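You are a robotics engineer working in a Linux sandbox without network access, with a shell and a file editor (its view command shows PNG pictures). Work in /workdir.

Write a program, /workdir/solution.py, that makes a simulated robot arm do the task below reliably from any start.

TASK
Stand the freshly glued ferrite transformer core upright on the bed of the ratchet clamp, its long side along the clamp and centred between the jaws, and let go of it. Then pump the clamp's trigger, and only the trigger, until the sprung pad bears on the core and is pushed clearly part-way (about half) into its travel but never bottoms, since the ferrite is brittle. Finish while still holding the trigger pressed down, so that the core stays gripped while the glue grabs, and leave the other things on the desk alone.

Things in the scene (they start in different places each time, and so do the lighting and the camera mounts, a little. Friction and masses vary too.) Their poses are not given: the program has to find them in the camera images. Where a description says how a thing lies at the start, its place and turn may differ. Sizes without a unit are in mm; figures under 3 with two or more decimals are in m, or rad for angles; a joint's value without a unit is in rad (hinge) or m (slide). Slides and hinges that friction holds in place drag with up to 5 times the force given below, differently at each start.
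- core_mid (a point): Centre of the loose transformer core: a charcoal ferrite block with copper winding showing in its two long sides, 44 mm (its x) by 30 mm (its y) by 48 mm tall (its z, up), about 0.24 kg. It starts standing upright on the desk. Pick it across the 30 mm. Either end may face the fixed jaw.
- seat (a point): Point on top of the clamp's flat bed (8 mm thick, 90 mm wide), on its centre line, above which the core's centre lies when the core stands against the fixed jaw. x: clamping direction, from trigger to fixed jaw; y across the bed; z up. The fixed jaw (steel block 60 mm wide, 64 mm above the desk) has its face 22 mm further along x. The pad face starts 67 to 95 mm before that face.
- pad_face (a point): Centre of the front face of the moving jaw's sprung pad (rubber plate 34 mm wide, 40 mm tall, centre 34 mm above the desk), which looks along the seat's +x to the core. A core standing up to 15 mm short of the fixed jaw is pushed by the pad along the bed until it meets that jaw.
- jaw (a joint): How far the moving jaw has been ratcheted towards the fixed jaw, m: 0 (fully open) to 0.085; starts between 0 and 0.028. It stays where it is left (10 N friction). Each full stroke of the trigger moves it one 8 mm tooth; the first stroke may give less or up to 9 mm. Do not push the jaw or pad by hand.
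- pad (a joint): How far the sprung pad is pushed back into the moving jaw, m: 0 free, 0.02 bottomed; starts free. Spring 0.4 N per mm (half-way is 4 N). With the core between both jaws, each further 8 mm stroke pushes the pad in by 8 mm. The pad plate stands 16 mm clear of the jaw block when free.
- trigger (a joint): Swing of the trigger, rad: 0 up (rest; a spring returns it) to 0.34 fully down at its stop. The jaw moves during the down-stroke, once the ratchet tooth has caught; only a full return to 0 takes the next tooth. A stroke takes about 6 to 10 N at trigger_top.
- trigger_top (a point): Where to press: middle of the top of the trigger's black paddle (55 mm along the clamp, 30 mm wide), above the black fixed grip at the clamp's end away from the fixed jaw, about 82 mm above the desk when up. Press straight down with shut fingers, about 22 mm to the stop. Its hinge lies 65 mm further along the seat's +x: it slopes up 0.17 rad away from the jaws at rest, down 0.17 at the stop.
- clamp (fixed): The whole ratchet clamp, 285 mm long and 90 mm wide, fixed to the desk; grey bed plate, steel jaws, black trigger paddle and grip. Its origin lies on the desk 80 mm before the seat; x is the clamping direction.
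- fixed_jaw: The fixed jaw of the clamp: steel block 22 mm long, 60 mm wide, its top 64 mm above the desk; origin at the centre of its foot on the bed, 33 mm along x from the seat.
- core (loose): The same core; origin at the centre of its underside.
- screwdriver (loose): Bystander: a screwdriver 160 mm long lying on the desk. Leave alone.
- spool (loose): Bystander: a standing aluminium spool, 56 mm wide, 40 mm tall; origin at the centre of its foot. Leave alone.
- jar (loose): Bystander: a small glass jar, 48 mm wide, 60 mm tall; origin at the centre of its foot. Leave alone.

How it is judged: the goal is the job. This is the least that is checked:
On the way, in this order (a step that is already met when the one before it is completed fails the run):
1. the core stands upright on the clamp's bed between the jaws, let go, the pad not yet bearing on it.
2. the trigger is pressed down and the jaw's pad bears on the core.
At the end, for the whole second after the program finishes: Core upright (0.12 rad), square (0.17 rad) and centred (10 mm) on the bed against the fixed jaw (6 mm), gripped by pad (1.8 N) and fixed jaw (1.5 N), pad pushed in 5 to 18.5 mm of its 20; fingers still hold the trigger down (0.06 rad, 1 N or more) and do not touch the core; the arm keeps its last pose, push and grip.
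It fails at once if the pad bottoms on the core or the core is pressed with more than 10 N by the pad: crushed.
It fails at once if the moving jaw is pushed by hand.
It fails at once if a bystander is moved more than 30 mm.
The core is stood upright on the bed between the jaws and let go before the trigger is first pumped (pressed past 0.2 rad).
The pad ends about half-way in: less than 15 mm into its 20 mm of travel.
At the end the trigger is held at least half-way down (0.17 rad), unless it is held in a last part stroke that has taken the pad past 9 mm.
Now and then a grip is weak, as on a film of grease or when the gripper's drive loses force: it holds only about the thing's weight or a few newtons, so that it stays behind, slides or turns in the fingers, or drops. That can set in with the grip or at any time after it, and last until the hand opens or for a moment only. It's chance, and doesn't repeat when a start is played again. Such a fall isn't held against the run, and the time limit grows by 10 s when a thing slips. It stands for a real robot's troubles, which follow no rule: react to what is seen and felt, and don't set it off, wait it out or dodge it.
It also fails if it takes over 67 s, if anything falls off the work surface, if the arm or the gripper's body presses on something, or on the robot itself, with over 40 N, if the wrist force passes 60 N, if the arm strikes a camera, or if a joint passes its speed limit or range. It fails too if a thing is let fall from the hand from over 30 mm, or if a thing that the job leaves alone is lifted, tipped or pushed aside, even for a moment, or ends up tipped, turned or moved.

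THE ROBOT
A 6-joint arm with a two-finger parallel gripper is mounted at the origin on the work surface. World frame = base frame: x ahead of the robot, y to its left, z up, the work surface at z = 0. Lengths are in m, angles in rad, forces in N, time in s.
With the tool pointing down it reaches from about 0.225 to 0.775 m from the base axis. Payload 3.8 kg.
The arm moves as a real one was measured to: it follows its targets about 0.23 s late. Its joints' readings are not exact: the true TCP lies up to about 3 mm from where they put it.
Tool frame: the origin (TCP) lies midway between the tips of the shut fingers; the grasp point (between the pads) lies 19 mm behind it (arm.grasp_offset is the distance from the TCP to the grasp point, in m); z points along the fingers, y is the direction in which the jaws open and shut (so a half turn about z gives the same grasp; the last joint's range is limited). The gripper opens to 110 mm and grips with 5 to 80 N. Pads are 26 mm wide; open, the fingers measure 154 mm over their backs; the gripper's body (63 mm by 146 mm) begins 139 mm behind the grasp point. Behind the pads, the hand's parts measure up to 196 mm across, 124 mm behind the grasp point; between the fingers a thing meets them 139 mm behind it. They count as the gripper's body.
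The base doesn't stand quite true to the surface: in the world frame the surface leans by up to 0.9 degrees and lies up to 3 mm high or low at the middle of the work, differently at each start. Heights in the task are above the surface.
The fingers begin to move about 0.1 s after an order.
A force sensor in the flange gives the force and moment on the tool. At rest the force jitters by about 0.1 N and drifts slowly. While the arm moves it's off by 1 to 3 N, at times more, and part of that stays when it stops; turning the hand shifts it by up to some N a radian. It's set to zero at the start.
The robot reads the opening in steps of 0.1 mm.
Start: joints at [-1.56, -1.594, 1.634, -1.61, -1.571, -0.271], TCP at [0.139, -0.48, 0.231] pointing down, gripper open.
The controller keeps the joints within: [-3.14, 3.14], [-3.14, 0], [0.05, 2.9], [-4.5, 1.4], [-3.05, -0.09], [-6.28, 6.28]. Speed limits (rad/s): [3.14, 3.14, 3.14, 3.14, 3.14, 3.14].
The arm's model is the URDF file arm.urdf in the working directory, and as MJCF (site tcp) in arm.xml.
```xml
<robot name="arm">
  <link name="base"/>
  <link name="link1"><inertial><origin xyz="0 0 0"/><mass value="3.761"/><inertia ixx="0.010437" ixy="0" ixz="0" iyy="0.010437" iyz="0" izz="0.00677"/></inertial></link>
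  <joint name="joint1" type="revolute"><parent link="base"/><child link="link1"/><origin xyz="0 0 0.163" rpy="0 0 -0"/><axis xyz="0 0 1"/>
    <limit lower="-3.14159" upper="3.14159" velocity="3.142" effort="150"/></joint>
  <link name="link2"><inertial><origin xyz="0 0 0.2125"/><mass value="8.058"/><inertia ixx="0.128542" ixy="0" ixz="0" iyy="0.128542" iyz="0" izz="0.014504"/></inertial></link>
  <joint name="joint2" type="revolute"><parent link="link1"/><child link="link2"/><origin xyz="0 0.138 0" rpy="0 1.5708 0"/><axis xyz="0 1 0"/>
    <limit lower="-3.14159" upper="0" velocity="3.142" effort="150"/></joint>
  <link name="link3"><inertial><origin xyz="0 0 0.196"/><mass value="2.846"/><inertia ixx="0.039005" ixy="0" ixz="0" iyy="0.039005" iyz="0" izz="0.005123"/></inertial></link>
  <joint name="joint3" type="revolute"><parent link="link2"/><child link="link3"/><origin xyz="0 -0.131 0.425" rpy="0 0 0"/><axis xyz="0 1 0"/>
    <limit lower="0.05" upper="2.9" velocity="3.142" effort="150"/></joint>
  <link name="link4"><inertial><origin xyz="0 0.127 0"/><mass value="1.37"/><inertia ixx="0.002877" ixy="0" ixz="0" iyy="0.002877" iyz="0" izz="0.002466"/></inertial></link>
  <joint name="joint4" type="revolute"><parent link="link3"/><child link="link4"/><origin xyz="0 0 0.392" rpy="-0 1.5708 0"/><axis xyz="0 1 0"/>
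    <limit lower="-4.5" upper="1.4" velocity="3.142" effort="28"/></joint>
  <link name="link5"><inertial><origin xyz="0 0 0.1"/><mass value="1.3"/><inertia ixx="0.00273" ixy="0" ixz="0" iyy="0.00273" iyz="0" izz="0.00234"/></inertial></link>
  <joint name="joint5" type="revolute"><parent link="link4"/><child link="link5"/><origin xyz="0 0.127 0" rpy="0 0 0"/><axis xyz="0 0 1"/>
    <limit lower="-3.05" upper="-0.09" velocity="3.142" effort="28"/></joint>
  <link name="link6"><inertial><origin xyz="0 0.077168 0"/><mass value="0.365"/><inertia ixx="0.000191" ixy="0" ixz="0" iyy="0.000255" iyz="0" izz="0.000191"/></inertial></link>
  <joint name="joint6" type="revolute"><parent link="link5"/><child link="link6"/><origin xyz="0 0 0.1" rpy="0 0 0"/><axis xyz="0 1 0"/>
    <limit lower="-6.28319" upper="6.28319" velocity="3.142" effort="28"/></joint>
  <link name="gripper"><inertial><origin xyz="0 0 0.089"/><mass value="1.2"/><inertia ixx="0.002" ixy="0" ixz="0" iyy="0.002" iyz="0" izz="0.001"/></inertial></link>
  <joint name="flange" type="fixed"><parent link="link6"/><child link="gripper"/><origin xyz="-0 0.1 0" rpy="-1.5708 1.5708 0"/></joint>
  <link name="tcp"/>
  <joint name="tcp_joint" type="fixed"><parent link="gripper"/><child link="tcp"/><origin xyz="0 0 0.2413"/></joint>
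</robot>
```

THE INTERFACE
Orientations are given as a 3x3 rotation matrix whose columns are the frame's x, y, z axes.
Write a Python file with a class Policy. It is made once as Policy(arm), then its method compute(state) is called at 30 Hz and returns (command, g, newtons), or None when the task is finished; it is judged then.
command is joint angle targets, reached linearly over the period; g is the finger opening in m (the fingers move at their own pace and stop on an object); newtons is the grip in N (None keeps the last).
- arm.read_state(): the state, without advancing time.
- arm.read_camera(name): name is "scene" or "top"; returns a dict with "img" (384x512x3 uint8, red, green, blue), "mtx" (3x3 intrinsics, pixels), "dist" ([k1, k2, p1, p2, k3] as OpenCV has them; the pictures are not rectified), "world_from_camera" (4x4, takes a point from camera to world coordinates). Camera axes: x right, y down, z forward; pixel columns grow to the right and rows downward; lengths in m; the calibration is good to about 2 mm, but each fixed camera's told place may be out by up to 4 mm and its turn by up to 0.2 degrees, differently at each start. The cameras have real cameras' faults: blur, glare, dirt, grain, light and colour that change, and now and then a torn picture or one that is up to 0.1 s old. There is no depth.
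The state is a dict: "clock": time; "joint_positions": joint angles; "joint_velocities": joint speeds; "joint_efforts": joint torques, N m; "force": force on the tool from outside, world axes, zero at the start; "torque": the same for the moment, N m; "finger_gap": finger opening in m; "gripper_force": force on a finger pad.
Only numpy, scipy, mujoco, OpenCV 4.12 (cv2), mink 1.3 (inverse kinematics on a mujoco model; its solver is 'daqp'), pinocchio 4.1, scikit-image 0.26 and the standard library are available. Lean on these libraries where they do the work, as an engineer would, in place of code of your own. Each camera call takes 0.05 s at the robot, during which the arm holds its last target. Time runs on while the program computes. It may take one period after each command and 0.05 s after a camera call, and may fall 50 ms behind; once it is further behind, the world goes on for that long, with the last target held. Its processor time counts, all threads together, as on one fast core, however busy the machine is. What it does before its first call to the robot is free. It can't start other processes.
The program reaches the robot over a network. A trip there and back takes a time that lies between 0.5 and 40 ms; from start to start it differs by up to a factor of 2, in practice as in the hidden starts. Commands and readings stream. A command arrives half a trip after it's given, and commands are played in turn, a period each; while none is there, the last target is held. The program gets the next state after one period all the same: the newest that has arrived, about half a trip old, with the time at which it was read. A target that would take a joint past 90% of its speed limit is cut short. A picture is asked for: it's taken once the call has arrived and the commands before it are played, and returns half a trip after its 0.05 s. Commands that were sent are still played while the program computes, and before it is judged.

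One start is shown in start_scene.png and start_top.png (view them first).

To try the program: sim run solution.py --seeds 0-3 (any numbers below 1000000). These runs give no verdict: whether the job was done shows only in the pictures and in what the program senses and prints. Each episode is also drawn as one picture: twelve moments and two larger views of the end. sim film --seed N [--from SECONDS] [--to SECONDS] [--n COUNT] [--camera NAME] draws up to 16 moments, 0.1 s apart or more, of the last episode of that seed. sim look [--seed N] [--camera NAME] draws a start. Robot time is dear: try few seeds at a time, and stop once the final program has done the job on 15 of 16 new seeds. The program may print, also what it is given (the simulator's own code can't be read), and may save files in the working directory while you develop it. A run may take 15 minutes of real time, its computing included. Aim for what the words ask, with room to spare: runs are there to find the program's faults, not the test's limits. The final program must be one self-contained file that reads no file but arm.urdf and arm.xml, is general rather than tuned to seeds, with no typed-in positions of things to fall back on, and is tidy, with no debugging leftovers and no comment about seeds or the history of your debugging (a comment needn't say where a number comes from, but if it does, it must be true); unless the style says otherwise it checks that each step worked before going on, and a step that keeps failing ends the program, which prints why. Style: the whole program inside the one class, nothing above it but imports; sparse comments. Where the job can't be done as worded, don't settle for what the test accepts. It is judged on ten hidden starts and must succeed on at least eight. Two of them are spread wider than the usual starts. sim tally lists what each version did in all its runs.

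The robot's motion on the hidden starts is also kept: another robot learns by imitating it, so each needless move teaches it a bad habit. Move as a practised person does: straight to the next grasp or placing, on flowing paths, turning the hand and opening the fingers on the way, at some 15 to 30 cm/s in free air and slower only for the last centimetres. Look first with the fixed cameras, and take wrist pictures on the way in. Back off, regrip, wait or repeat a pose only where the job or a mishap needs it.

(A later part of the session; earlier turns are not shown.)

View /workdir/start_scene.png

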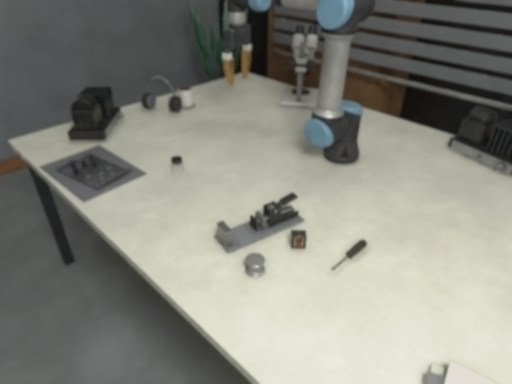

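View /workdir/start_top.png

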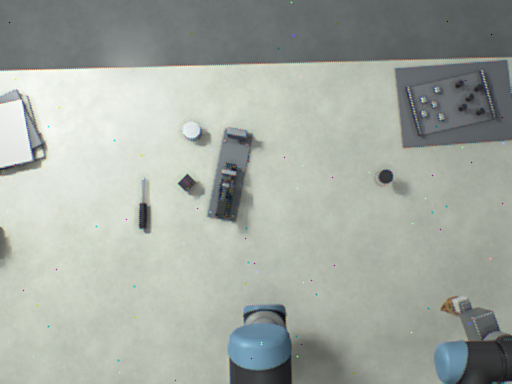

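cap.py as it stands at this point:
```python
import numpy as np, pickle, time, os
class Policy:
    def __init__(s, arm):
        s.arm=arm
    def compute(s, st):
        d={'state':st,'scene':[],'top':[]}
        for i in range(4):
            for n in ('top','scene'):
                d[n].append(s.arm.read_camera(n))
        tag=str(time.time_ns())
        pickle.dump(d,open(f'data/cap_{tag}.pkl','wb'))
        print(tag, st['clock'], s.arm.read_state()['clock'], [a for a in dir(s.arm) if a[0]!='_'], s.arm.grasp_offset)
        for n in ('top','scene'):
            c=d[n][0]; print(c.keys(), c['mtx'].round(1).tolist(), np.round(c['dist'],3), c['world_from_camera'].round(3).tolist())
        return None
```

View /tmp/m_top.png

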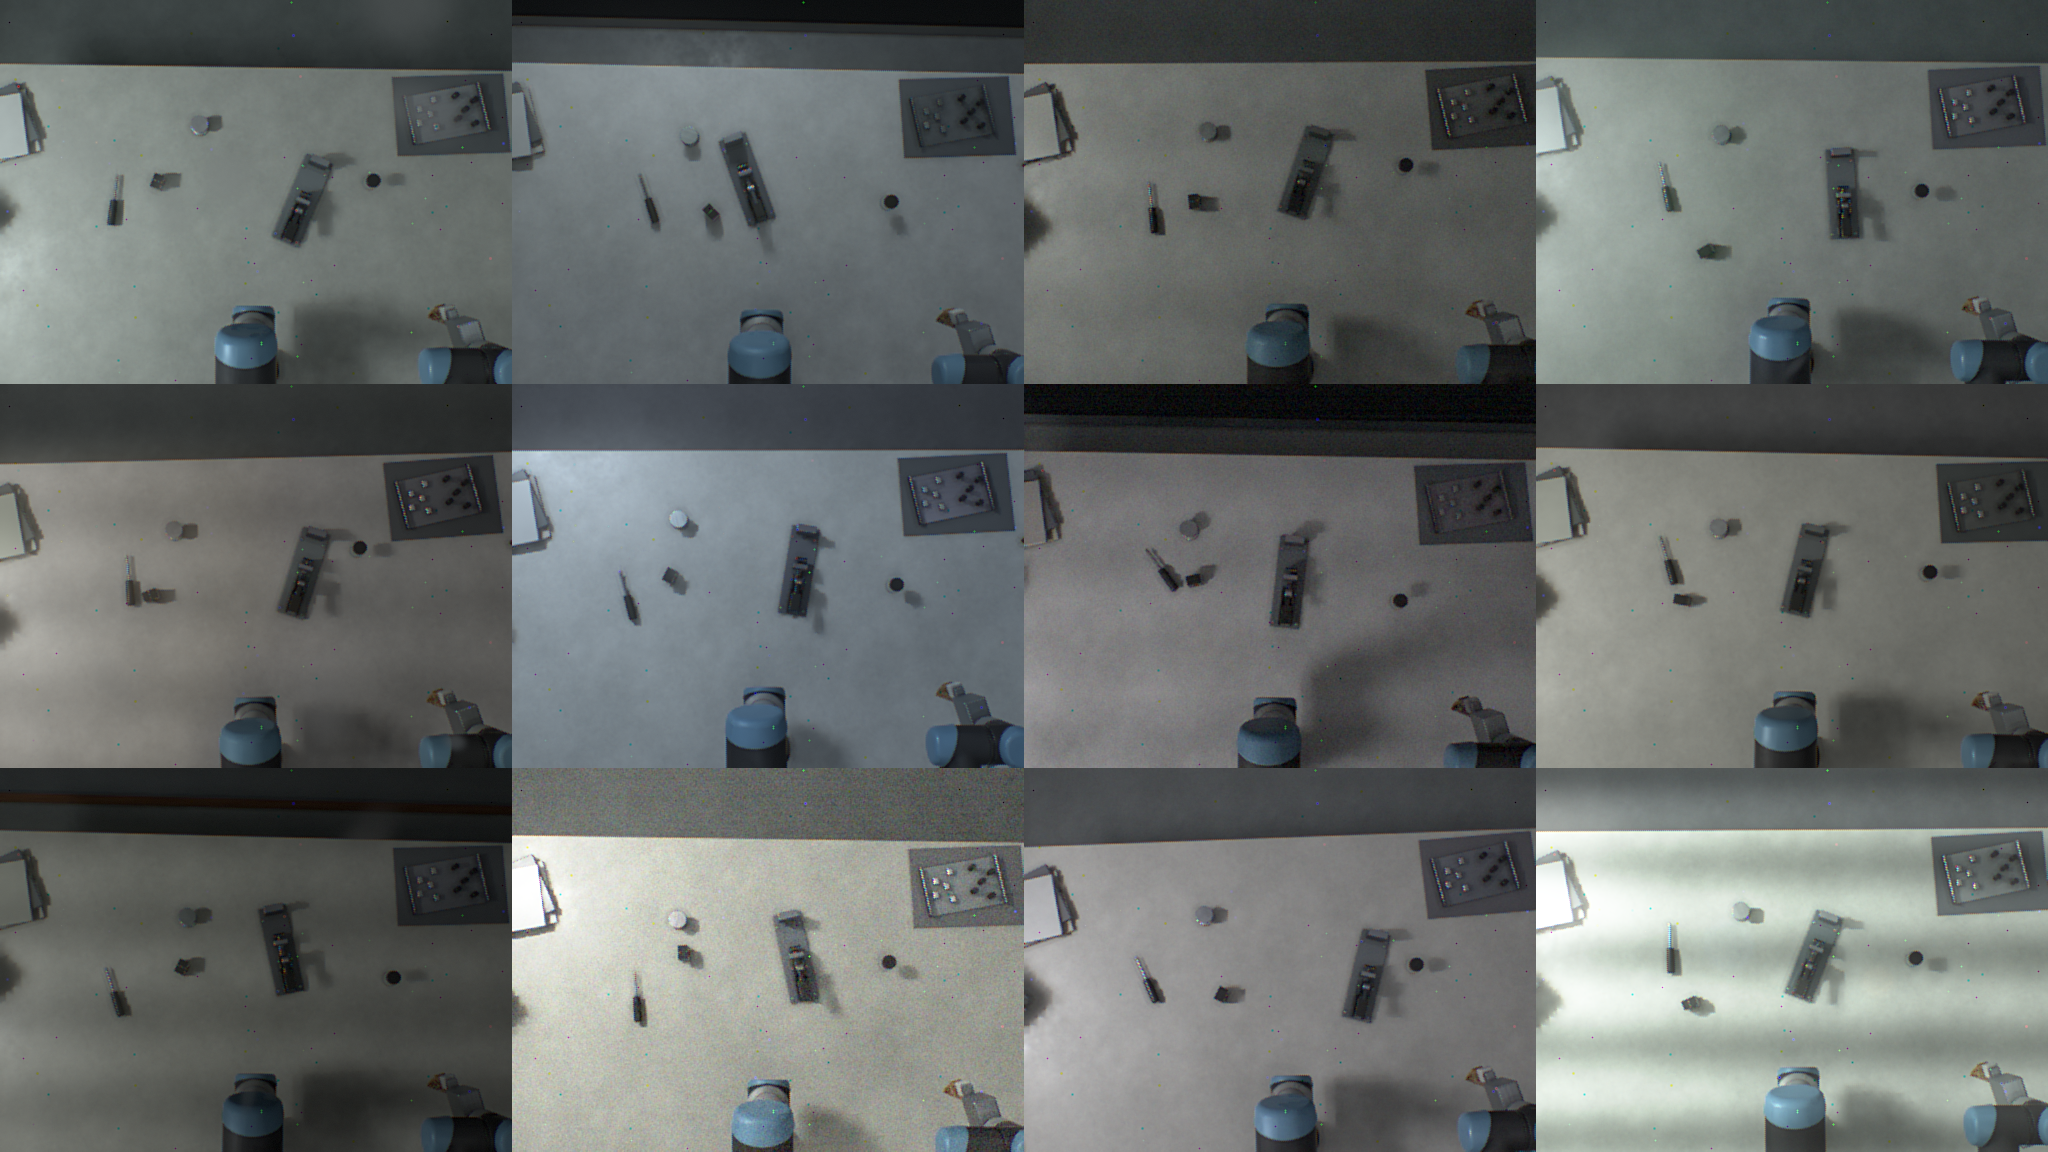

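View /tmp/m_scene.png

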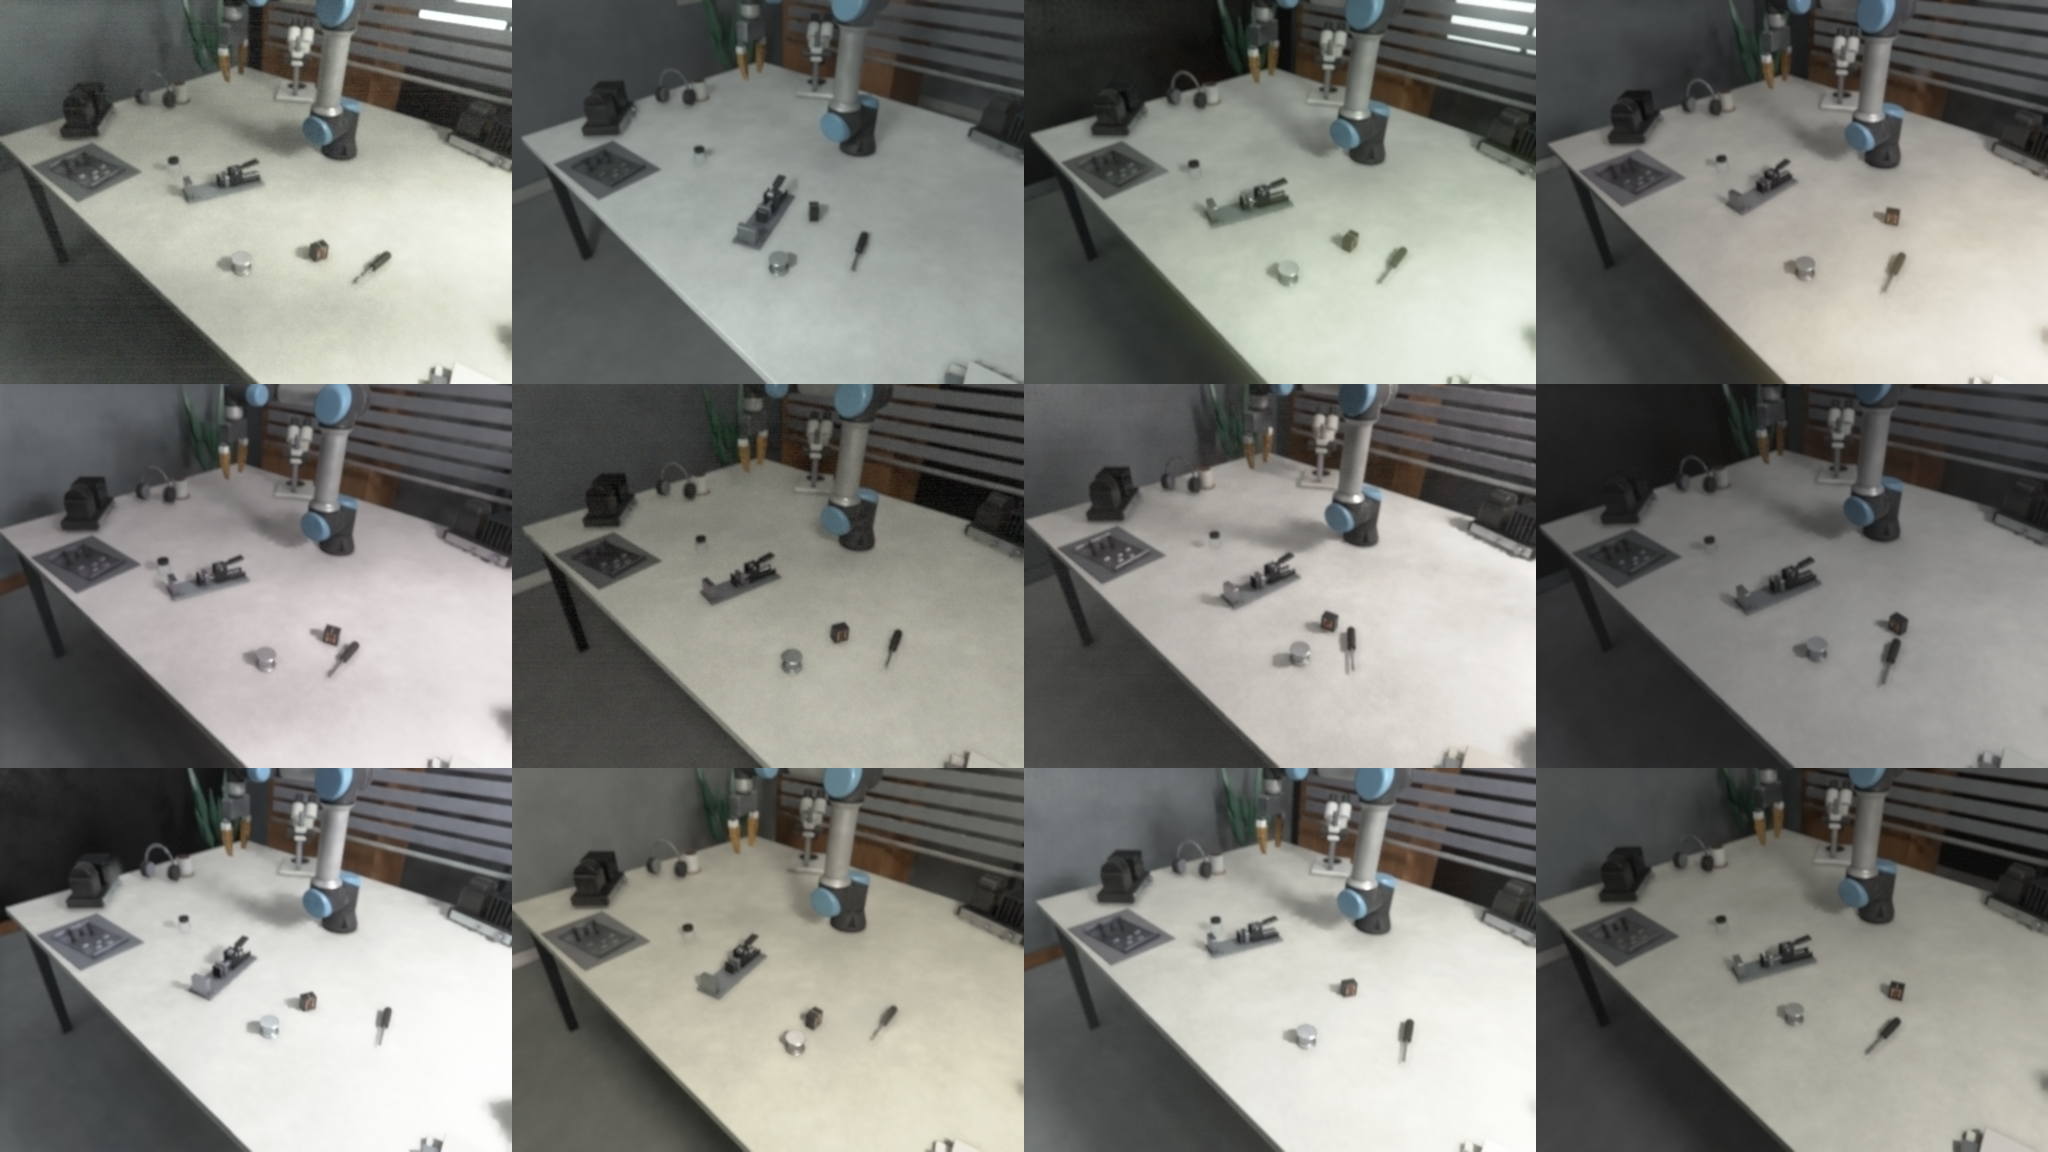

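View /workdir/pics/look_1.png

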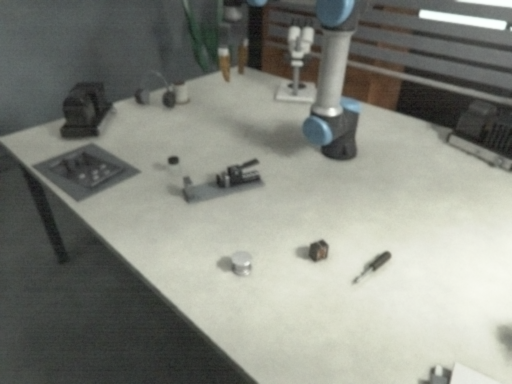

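```bash
cd /workdir; cat > z.py <<'E'
import cv2,pickle,numpy as np
top=[(303,200),(235,180),(281,172),(306,193),(304,188),(288,186),(264,197),(270,186),(283,181),(285,190),(342,207),(277,187)]
sc=[(224,182),(254,212),(226,202),(226,187),(208,193),(228,194),(236,197),(242,201),(224,198),(220,198),(220,168),(238,190)]
for n,cs,(w,h) in (('top',top,(40,55)),('scene',sc,(50,40))):
    out=[]
    for i,(x,y) in enumerate(cs):
        im=np.mean([c['img'] for c in pickle.load(open(f'data/s{i}.pkl','rb'))[n]],0)[y-h:y+h,x-w:x+w,::-1]
        im=(im/np.median(im,(0,1))).clip(0,1.2)**.8*210
        out.append(cv2.resize(im,None,fx=5,fy=5,interpolation=cv2.INTER_CUBIC))
    k=4
    cv2.imwrite(f'/tmp/m_{n}.png',np.vstack([np.hstack(out[i:i+k]) for i in range(0,12,k)]))
E
python3 z.py
```

View /tmp/m_top.png

View /tmp/m_scene.png

```text
[ WARN:0@0.502] global loadsave.cpp:1063 imwrite_ Unsupported depth image for selected encoder is fallbacked to CV_8U.
```

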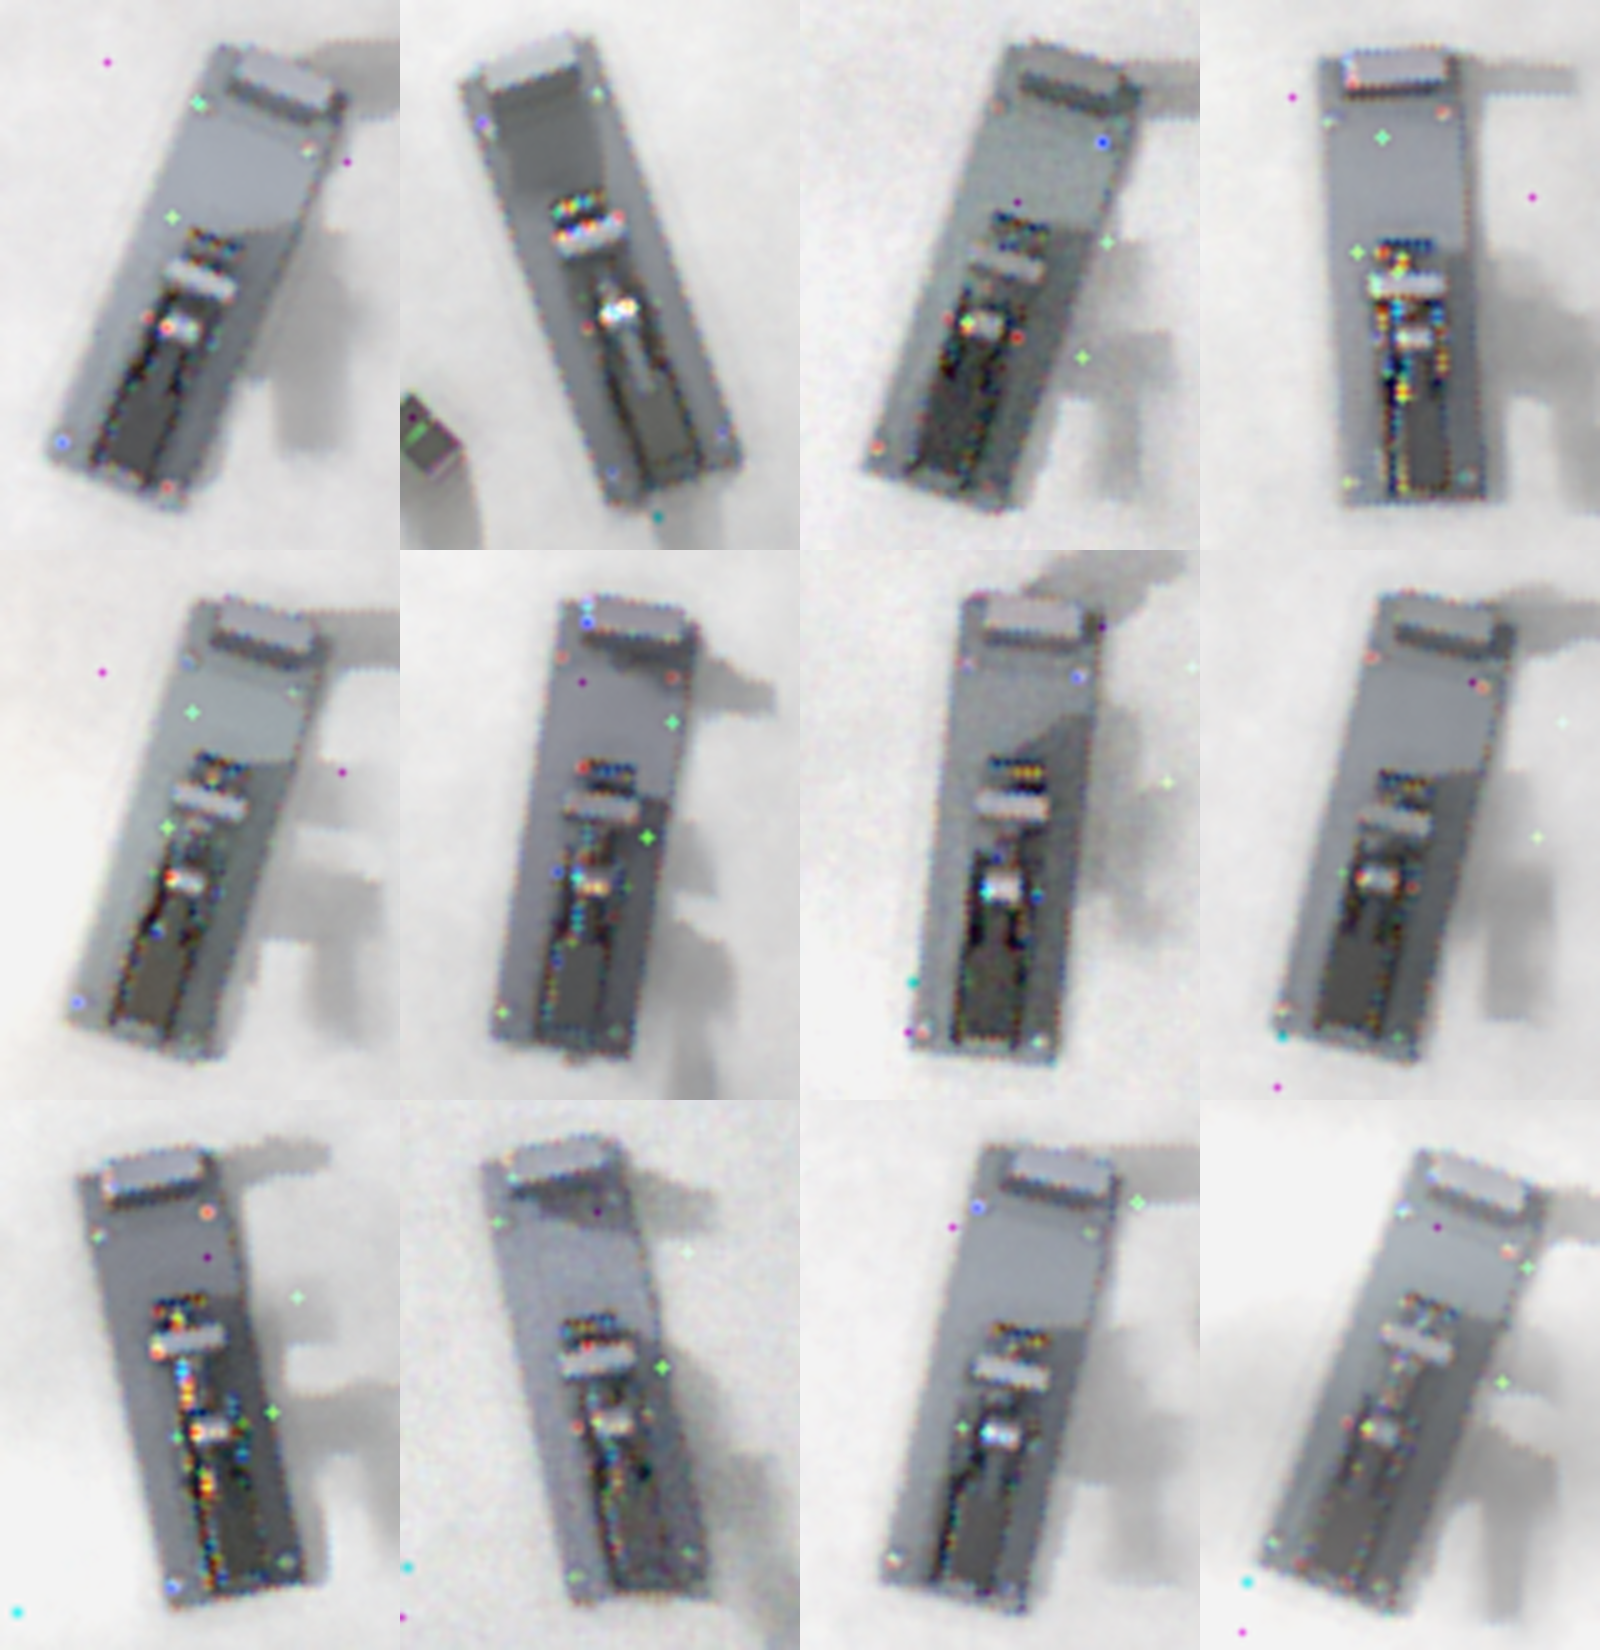

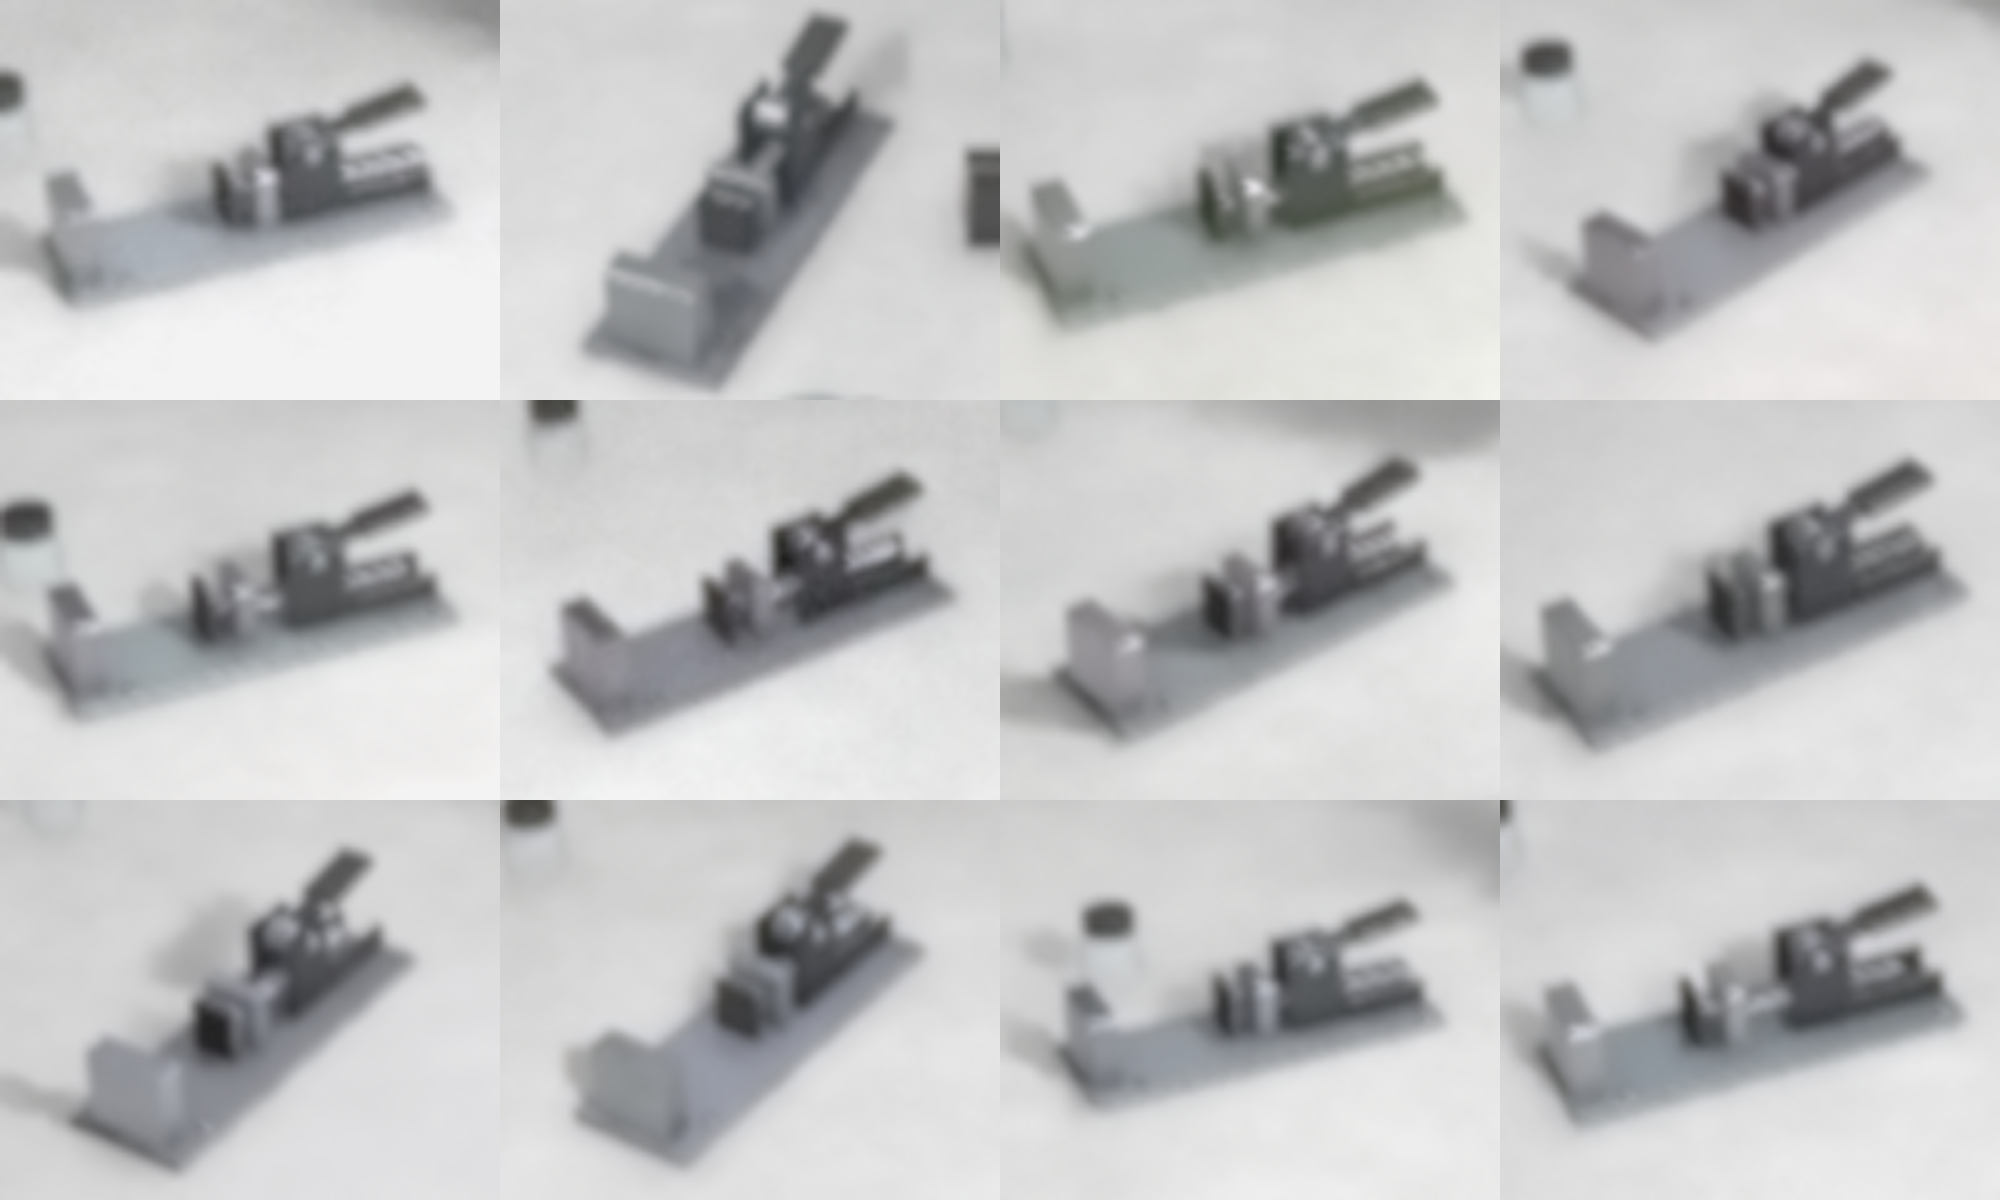

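```bash
cd /workdir; sim film --seed 2 --n 2; sim look --seed 2 --camera xx; sim run cap.py --seeds 12-13 --film | cut -c1-150; ls pics data; sim tally
```

```text
picture: /workdir/pics/part_0_2.png
seed 12: ran (1.78 s)
  peaks (forces smoothed over 0.04 s; joint_speed as a share of its limit): {'wrist_N': 0.03, 'joint_speed': 0.0}
  printed:
    1799216255805716579 0.0 0.4833 ['Unreachable', 'grasp_offset', 'read_camera', 'read_state'] 0.0189
    dict_keys(['img', 'mtx', 'dist', 'world_from_camera']) [[489.3, 0.0, 254.7], [0.0, 488.9, 195.5], [0.0, 0.0, 1.0]] [0. 0. 0. 0. 0.] [[0.013, -0.99
    dict_keys(['img', 'mtx', 'dist', 'world_from_camera']) [[386.8, 0.0, 253.4], [0.0, 386.8, 187.9], [0.0, 0.0, 1.0]] [-0.002  0.     0.     0.     0
seed 13: ran (1.77 s)
  peaks (forces smoothed over 0.04 s; joint_speed as a share of its limit): {'wrist_N': 0.03, 'joint_speed': 0.0}
  printed:
    1799216256557746670 0.0 0.475 ['Unreachable', 'grasp_offset', 'read_camera', 'read_state'] 0.0189
    dict_keys(['img', 'mtx', 'dist', 'world_from_camera']) [[489.3, 0.0, 254.7], [0.0, 488.9, 195.5], [0.0, 0.0, 1.0]] [0. 0. 0. 0. 0.] [[-0.016, -0.9
    dict_keys(['img', 'mtx', 'dist', 'world_from_camera']) [[386.8, 0.0, 253.4], [0.0, 386.8, 187.9], [0.0, 0.0, 1.0]] [-0.002  0.     0.     0.     0
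2 run
data:
cap_1799216255805716579.pkl
cap_1799216256557746670.pkl
s0.pkl
s1.pkl
s10.pkl
s11.pkl
s2.pkl
s3.pkl
s4.pkl
s5.pkl
s6.pkl
s7.pkl
s8.pkl
s9.pkl

pics:
look_1.png
part_0_2.png
version 1, cap.py: 14 runs, on seeds 0-13; peak wrist force 0 N, highest fall 0 mm, largest shift of a thing to be left alone 0 mm
The program as it stands hasn't run.
refused: cameras: scene, top
```

View /workdir/pics/part_0_2.png

```bash
cd /workdir; mv data/cap_1799216255805716579.pkl data/s12.pkl; mv data/cap_1799216256557746670.pkl data/s13.pkl; find . -newer z.py -type f; python3 -c "
import pickle,numpy as np
d=pickle.load(open('data/s11.pkl','rb')); print(d['state'])
import cv2
cv2.imwrite('/tmp/a.png',np.vstack([np.hstack([c['img'][...,::-1] for c in pickle.load(open(f'data/s{i}.pkl','rb'))['top']]) for i in (11,4,9)]))
"
```

View /tmp/a.png

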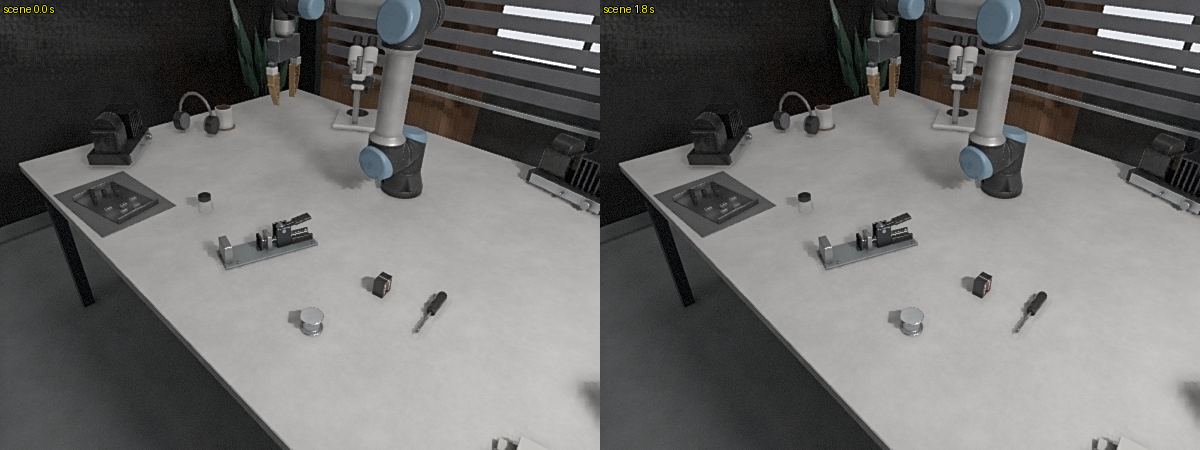

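```text
./data/s12.pkl
./data/s13.pkl
./pics/part_0_2.png
{'clock': 0.0, 'joint_positions': array([-1.560288, -1.594296,  1.633788, -1.610316, -1.5708  , -0.271284]), 'joint_velocities': array([ 0.0004731 , -0.00014378, -0.00020324, -0.00220837,  0.00029167,
       -0.00081928]), 'joint_efforts': array([-4.98412016e-02, -2.37916440e+01, -2.46195009e+01, -2.72603980e+00,
       -3.96607264e-03, -1.24213225e-01]), 'force': array([0., 0., 0.]), 'torque': array([ 0.00481532, -0.00889986, -0.0079484 ]), 'gripper_force': 0.0, 'finger_gap': 0.11055899999999999}
```

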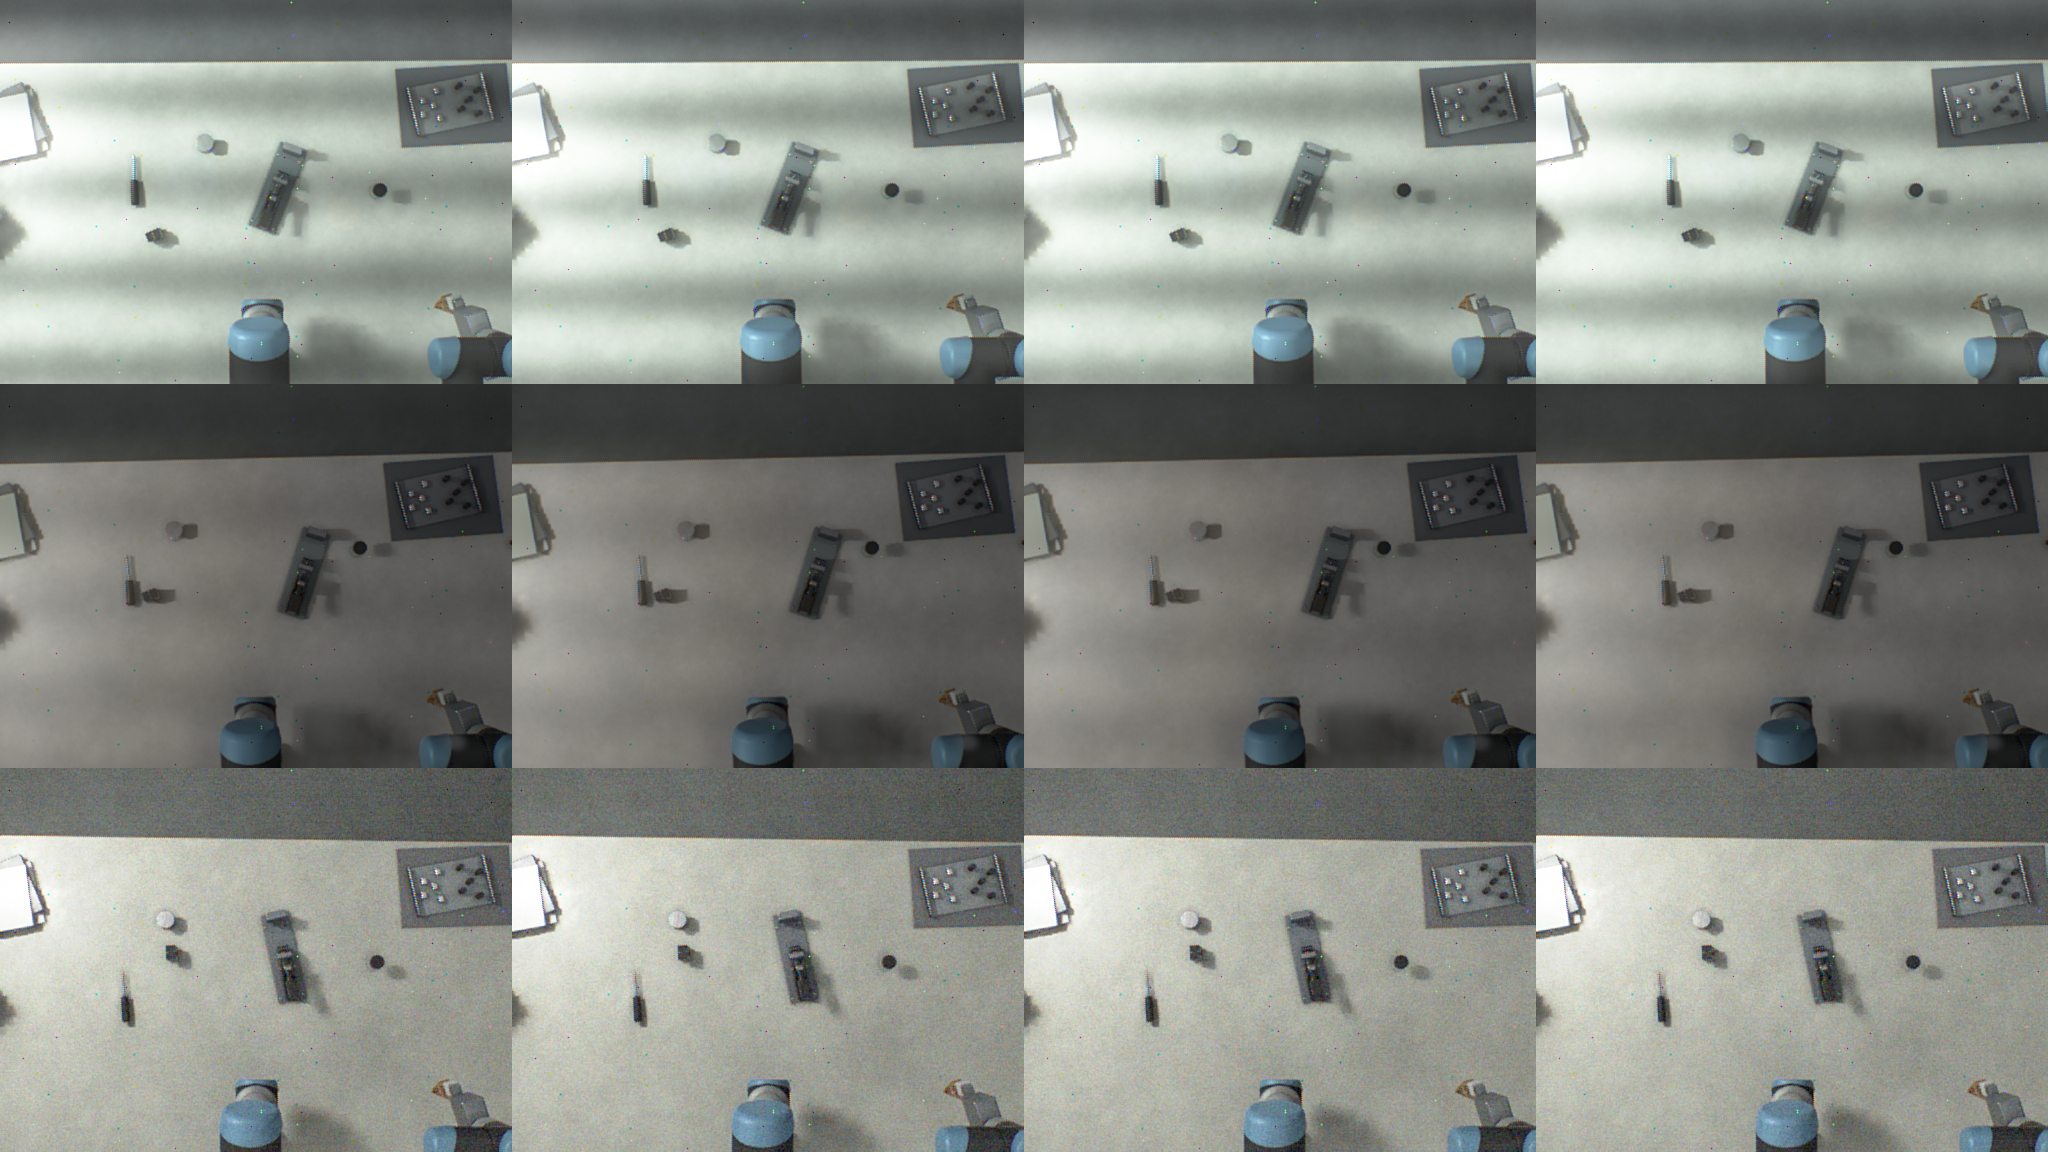

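```bash
cd /workdir; cat > vis.py <<'E'
import numpy as np, cv2, pickle
cv2.setNumThreads(1)
SIGNS=np.array([[x,y,z] for x in (0,1) for y in (0,1) for z in (0,1)])
FACES=np.array([[0,1,3,2],[4,6,7,5],[0,4,5,1],[2,3,7,6],[1,5,7,3],[0,2,6,4]])
def view(name,shots):
    c=shots[-1]
    rel=[]
    for s in shots:
        im=s['img']
        g=im.astype(np.float32)@np.float32([.25,.5,.25])
        med=cv2.medianBlur(g,3)
        small=cv2.resize(med,None,fx=.25,fy=.25,interpolation=cv2.INTER_AREA)
        bg=cv2.morphologyEx(small,cv2.MORPH_CLOSE,np.ones((1,25),np.uint8))
        bg=cv2.resize(cv2.GaussianBlur(bg,(0,0),1.),g.shape[::-1])
        rel.append(g/np.maximum(bg,8))
    rel=np.median(rel,0).astype(np.float32)
    T=c['world_from_camera']
    return dict(name=name,g=rel,P=c['mtx']@np.linalg.inv(T)[:3],eye=T[:3,3],rgb=np.mean([s['img'] for s in shots],0))
def project(v,p):
    h=p@v['P'][:,:3].T+v['P'][:,3]
    return h[...,:2]/h[...,2:]
def rot(a): c,s=np.cos(a),np.sin(a); return np.array([[c,-s,0],[s,c,0],[0,0,1]])
def box(x0,x1,y0,y1,z0,z1): return (np.array([x0,y0,z0])+SIGNS*np.array([x1-x0,y1-y0,z1-z0]))*1e-3
def load(i):
    d=pickle.load(open(f'data/s{i}.pkl','rb')); return [view(n,d[n][:3]) for n in ('top','scene')]
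def plan(v,z,xs,ys):
    X,Y=np.meshgrid(xs,ys,indexing='ij')
    uv=project(v,np.stack([X,Y,np.full_like(X,z)],-1)).astype(np.float32)
    return cv2.remap(v['g'],uv,None,cv2.INTER_LINEAR,borderMode=cv2.BORDER_REPLICATE)
def coarse_clamp(top):
    step=.006
    xs=np.arange(.0,.95,step); ys=np.arange(-.65,.65,step)
    im=np.clip(plan(top,.02,xs,ys),.2,.85)
    a=np.arange(-29,30)*step; X,Y=np.meshgrid(a,a,indexing='ij'); best=(-1,)
    for yaw in np.arange(-np.pi,np.pi,np.pi/30):
        u=np.cos(yaw)*X+np.sin(yaw)*Y-.092; w=np.abs(-np.sin(yaw)*X+np.cos(yaw)*Y)
        bed=(u>-.235)&(u<.05)&(w<.045); ring=(u>-.26)&(u<.075)&(w<.07)&~bed
        body=bed&(u<-.1)&(w<.022); free=bed&(u>-.04)
        t=ring/ring.sum()-bed/bed.sum()+.3*(free/free.sum()-body/body.sum())
        s=cv2.matchTemplate(im,t.astype(np.float32),cv2.TM_CCORR)
        i,j=np.unravel_index(s.argmax(),s.shape)
        if s[i,j]>best[0]: best=(s[i,j],xs[i+29]+.092*np.cos(yaw),ys[j+29]+.092*np.sin(yaw),yaw)
    return best
if __name__=='__main__':
    import time
    out=[]
    for i in range(14):
        vs=load(i); t=time.time(); b=coarse_clamp(vs[0]); print(i,np.round(b,3),time.time()-t)
        if i<6: out.append(np.hstack([v['g'] for v in vs]))
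    cv2.imwrite('/tmp/a.png',(np.vstack([np.hstack(out[i:i+2]) for i in (0,2,4)])*220).clip(0,255).astype(np.uint8))
E
python3 vis.py
```

View /tmp/a.png

```text
0 [ 0.343  0.594 -0.189 -0.419] 0.05400705337524414
1 [0.378 0.669 0.086 0.314] 0.05298662185668945
2 [ 0.418  0.681 -0.084 -0.314] 0.051753997802734375
3 [ 0.337  0.607 -0.16   0.105] 0.05084538459777832
4 [ 0.369  0.651 -0.192 -0.314] 0.05007457733154297
5 [ 0.395  0.636 -0.129 -0.209] 0.051955461502075195
6 [ 0.401  0.631 -0.054 -0.105] 0.05151963233947754
7 [ 0.415  0.654 -0.045 -0.209] 0.05251502990722656
8 [ 0.414  0.666 -0.061  0.209] 0.05250239372253418
9 [ 0.355  0.654 -0.055  0.209] 0.051839351654052734
10 [ 0.361  0.573 -0.27  -0.314] 0.05136251449584961
11 [ 0.336  0.612 -0.093 -0.419] 0.05237555503845215
12 [ 0.346  0.654 -0.051 -0.209] 0.05055737495422363
13 [ 0.376  0.672 -0.033 -0.209] 0.05285239219665527
```

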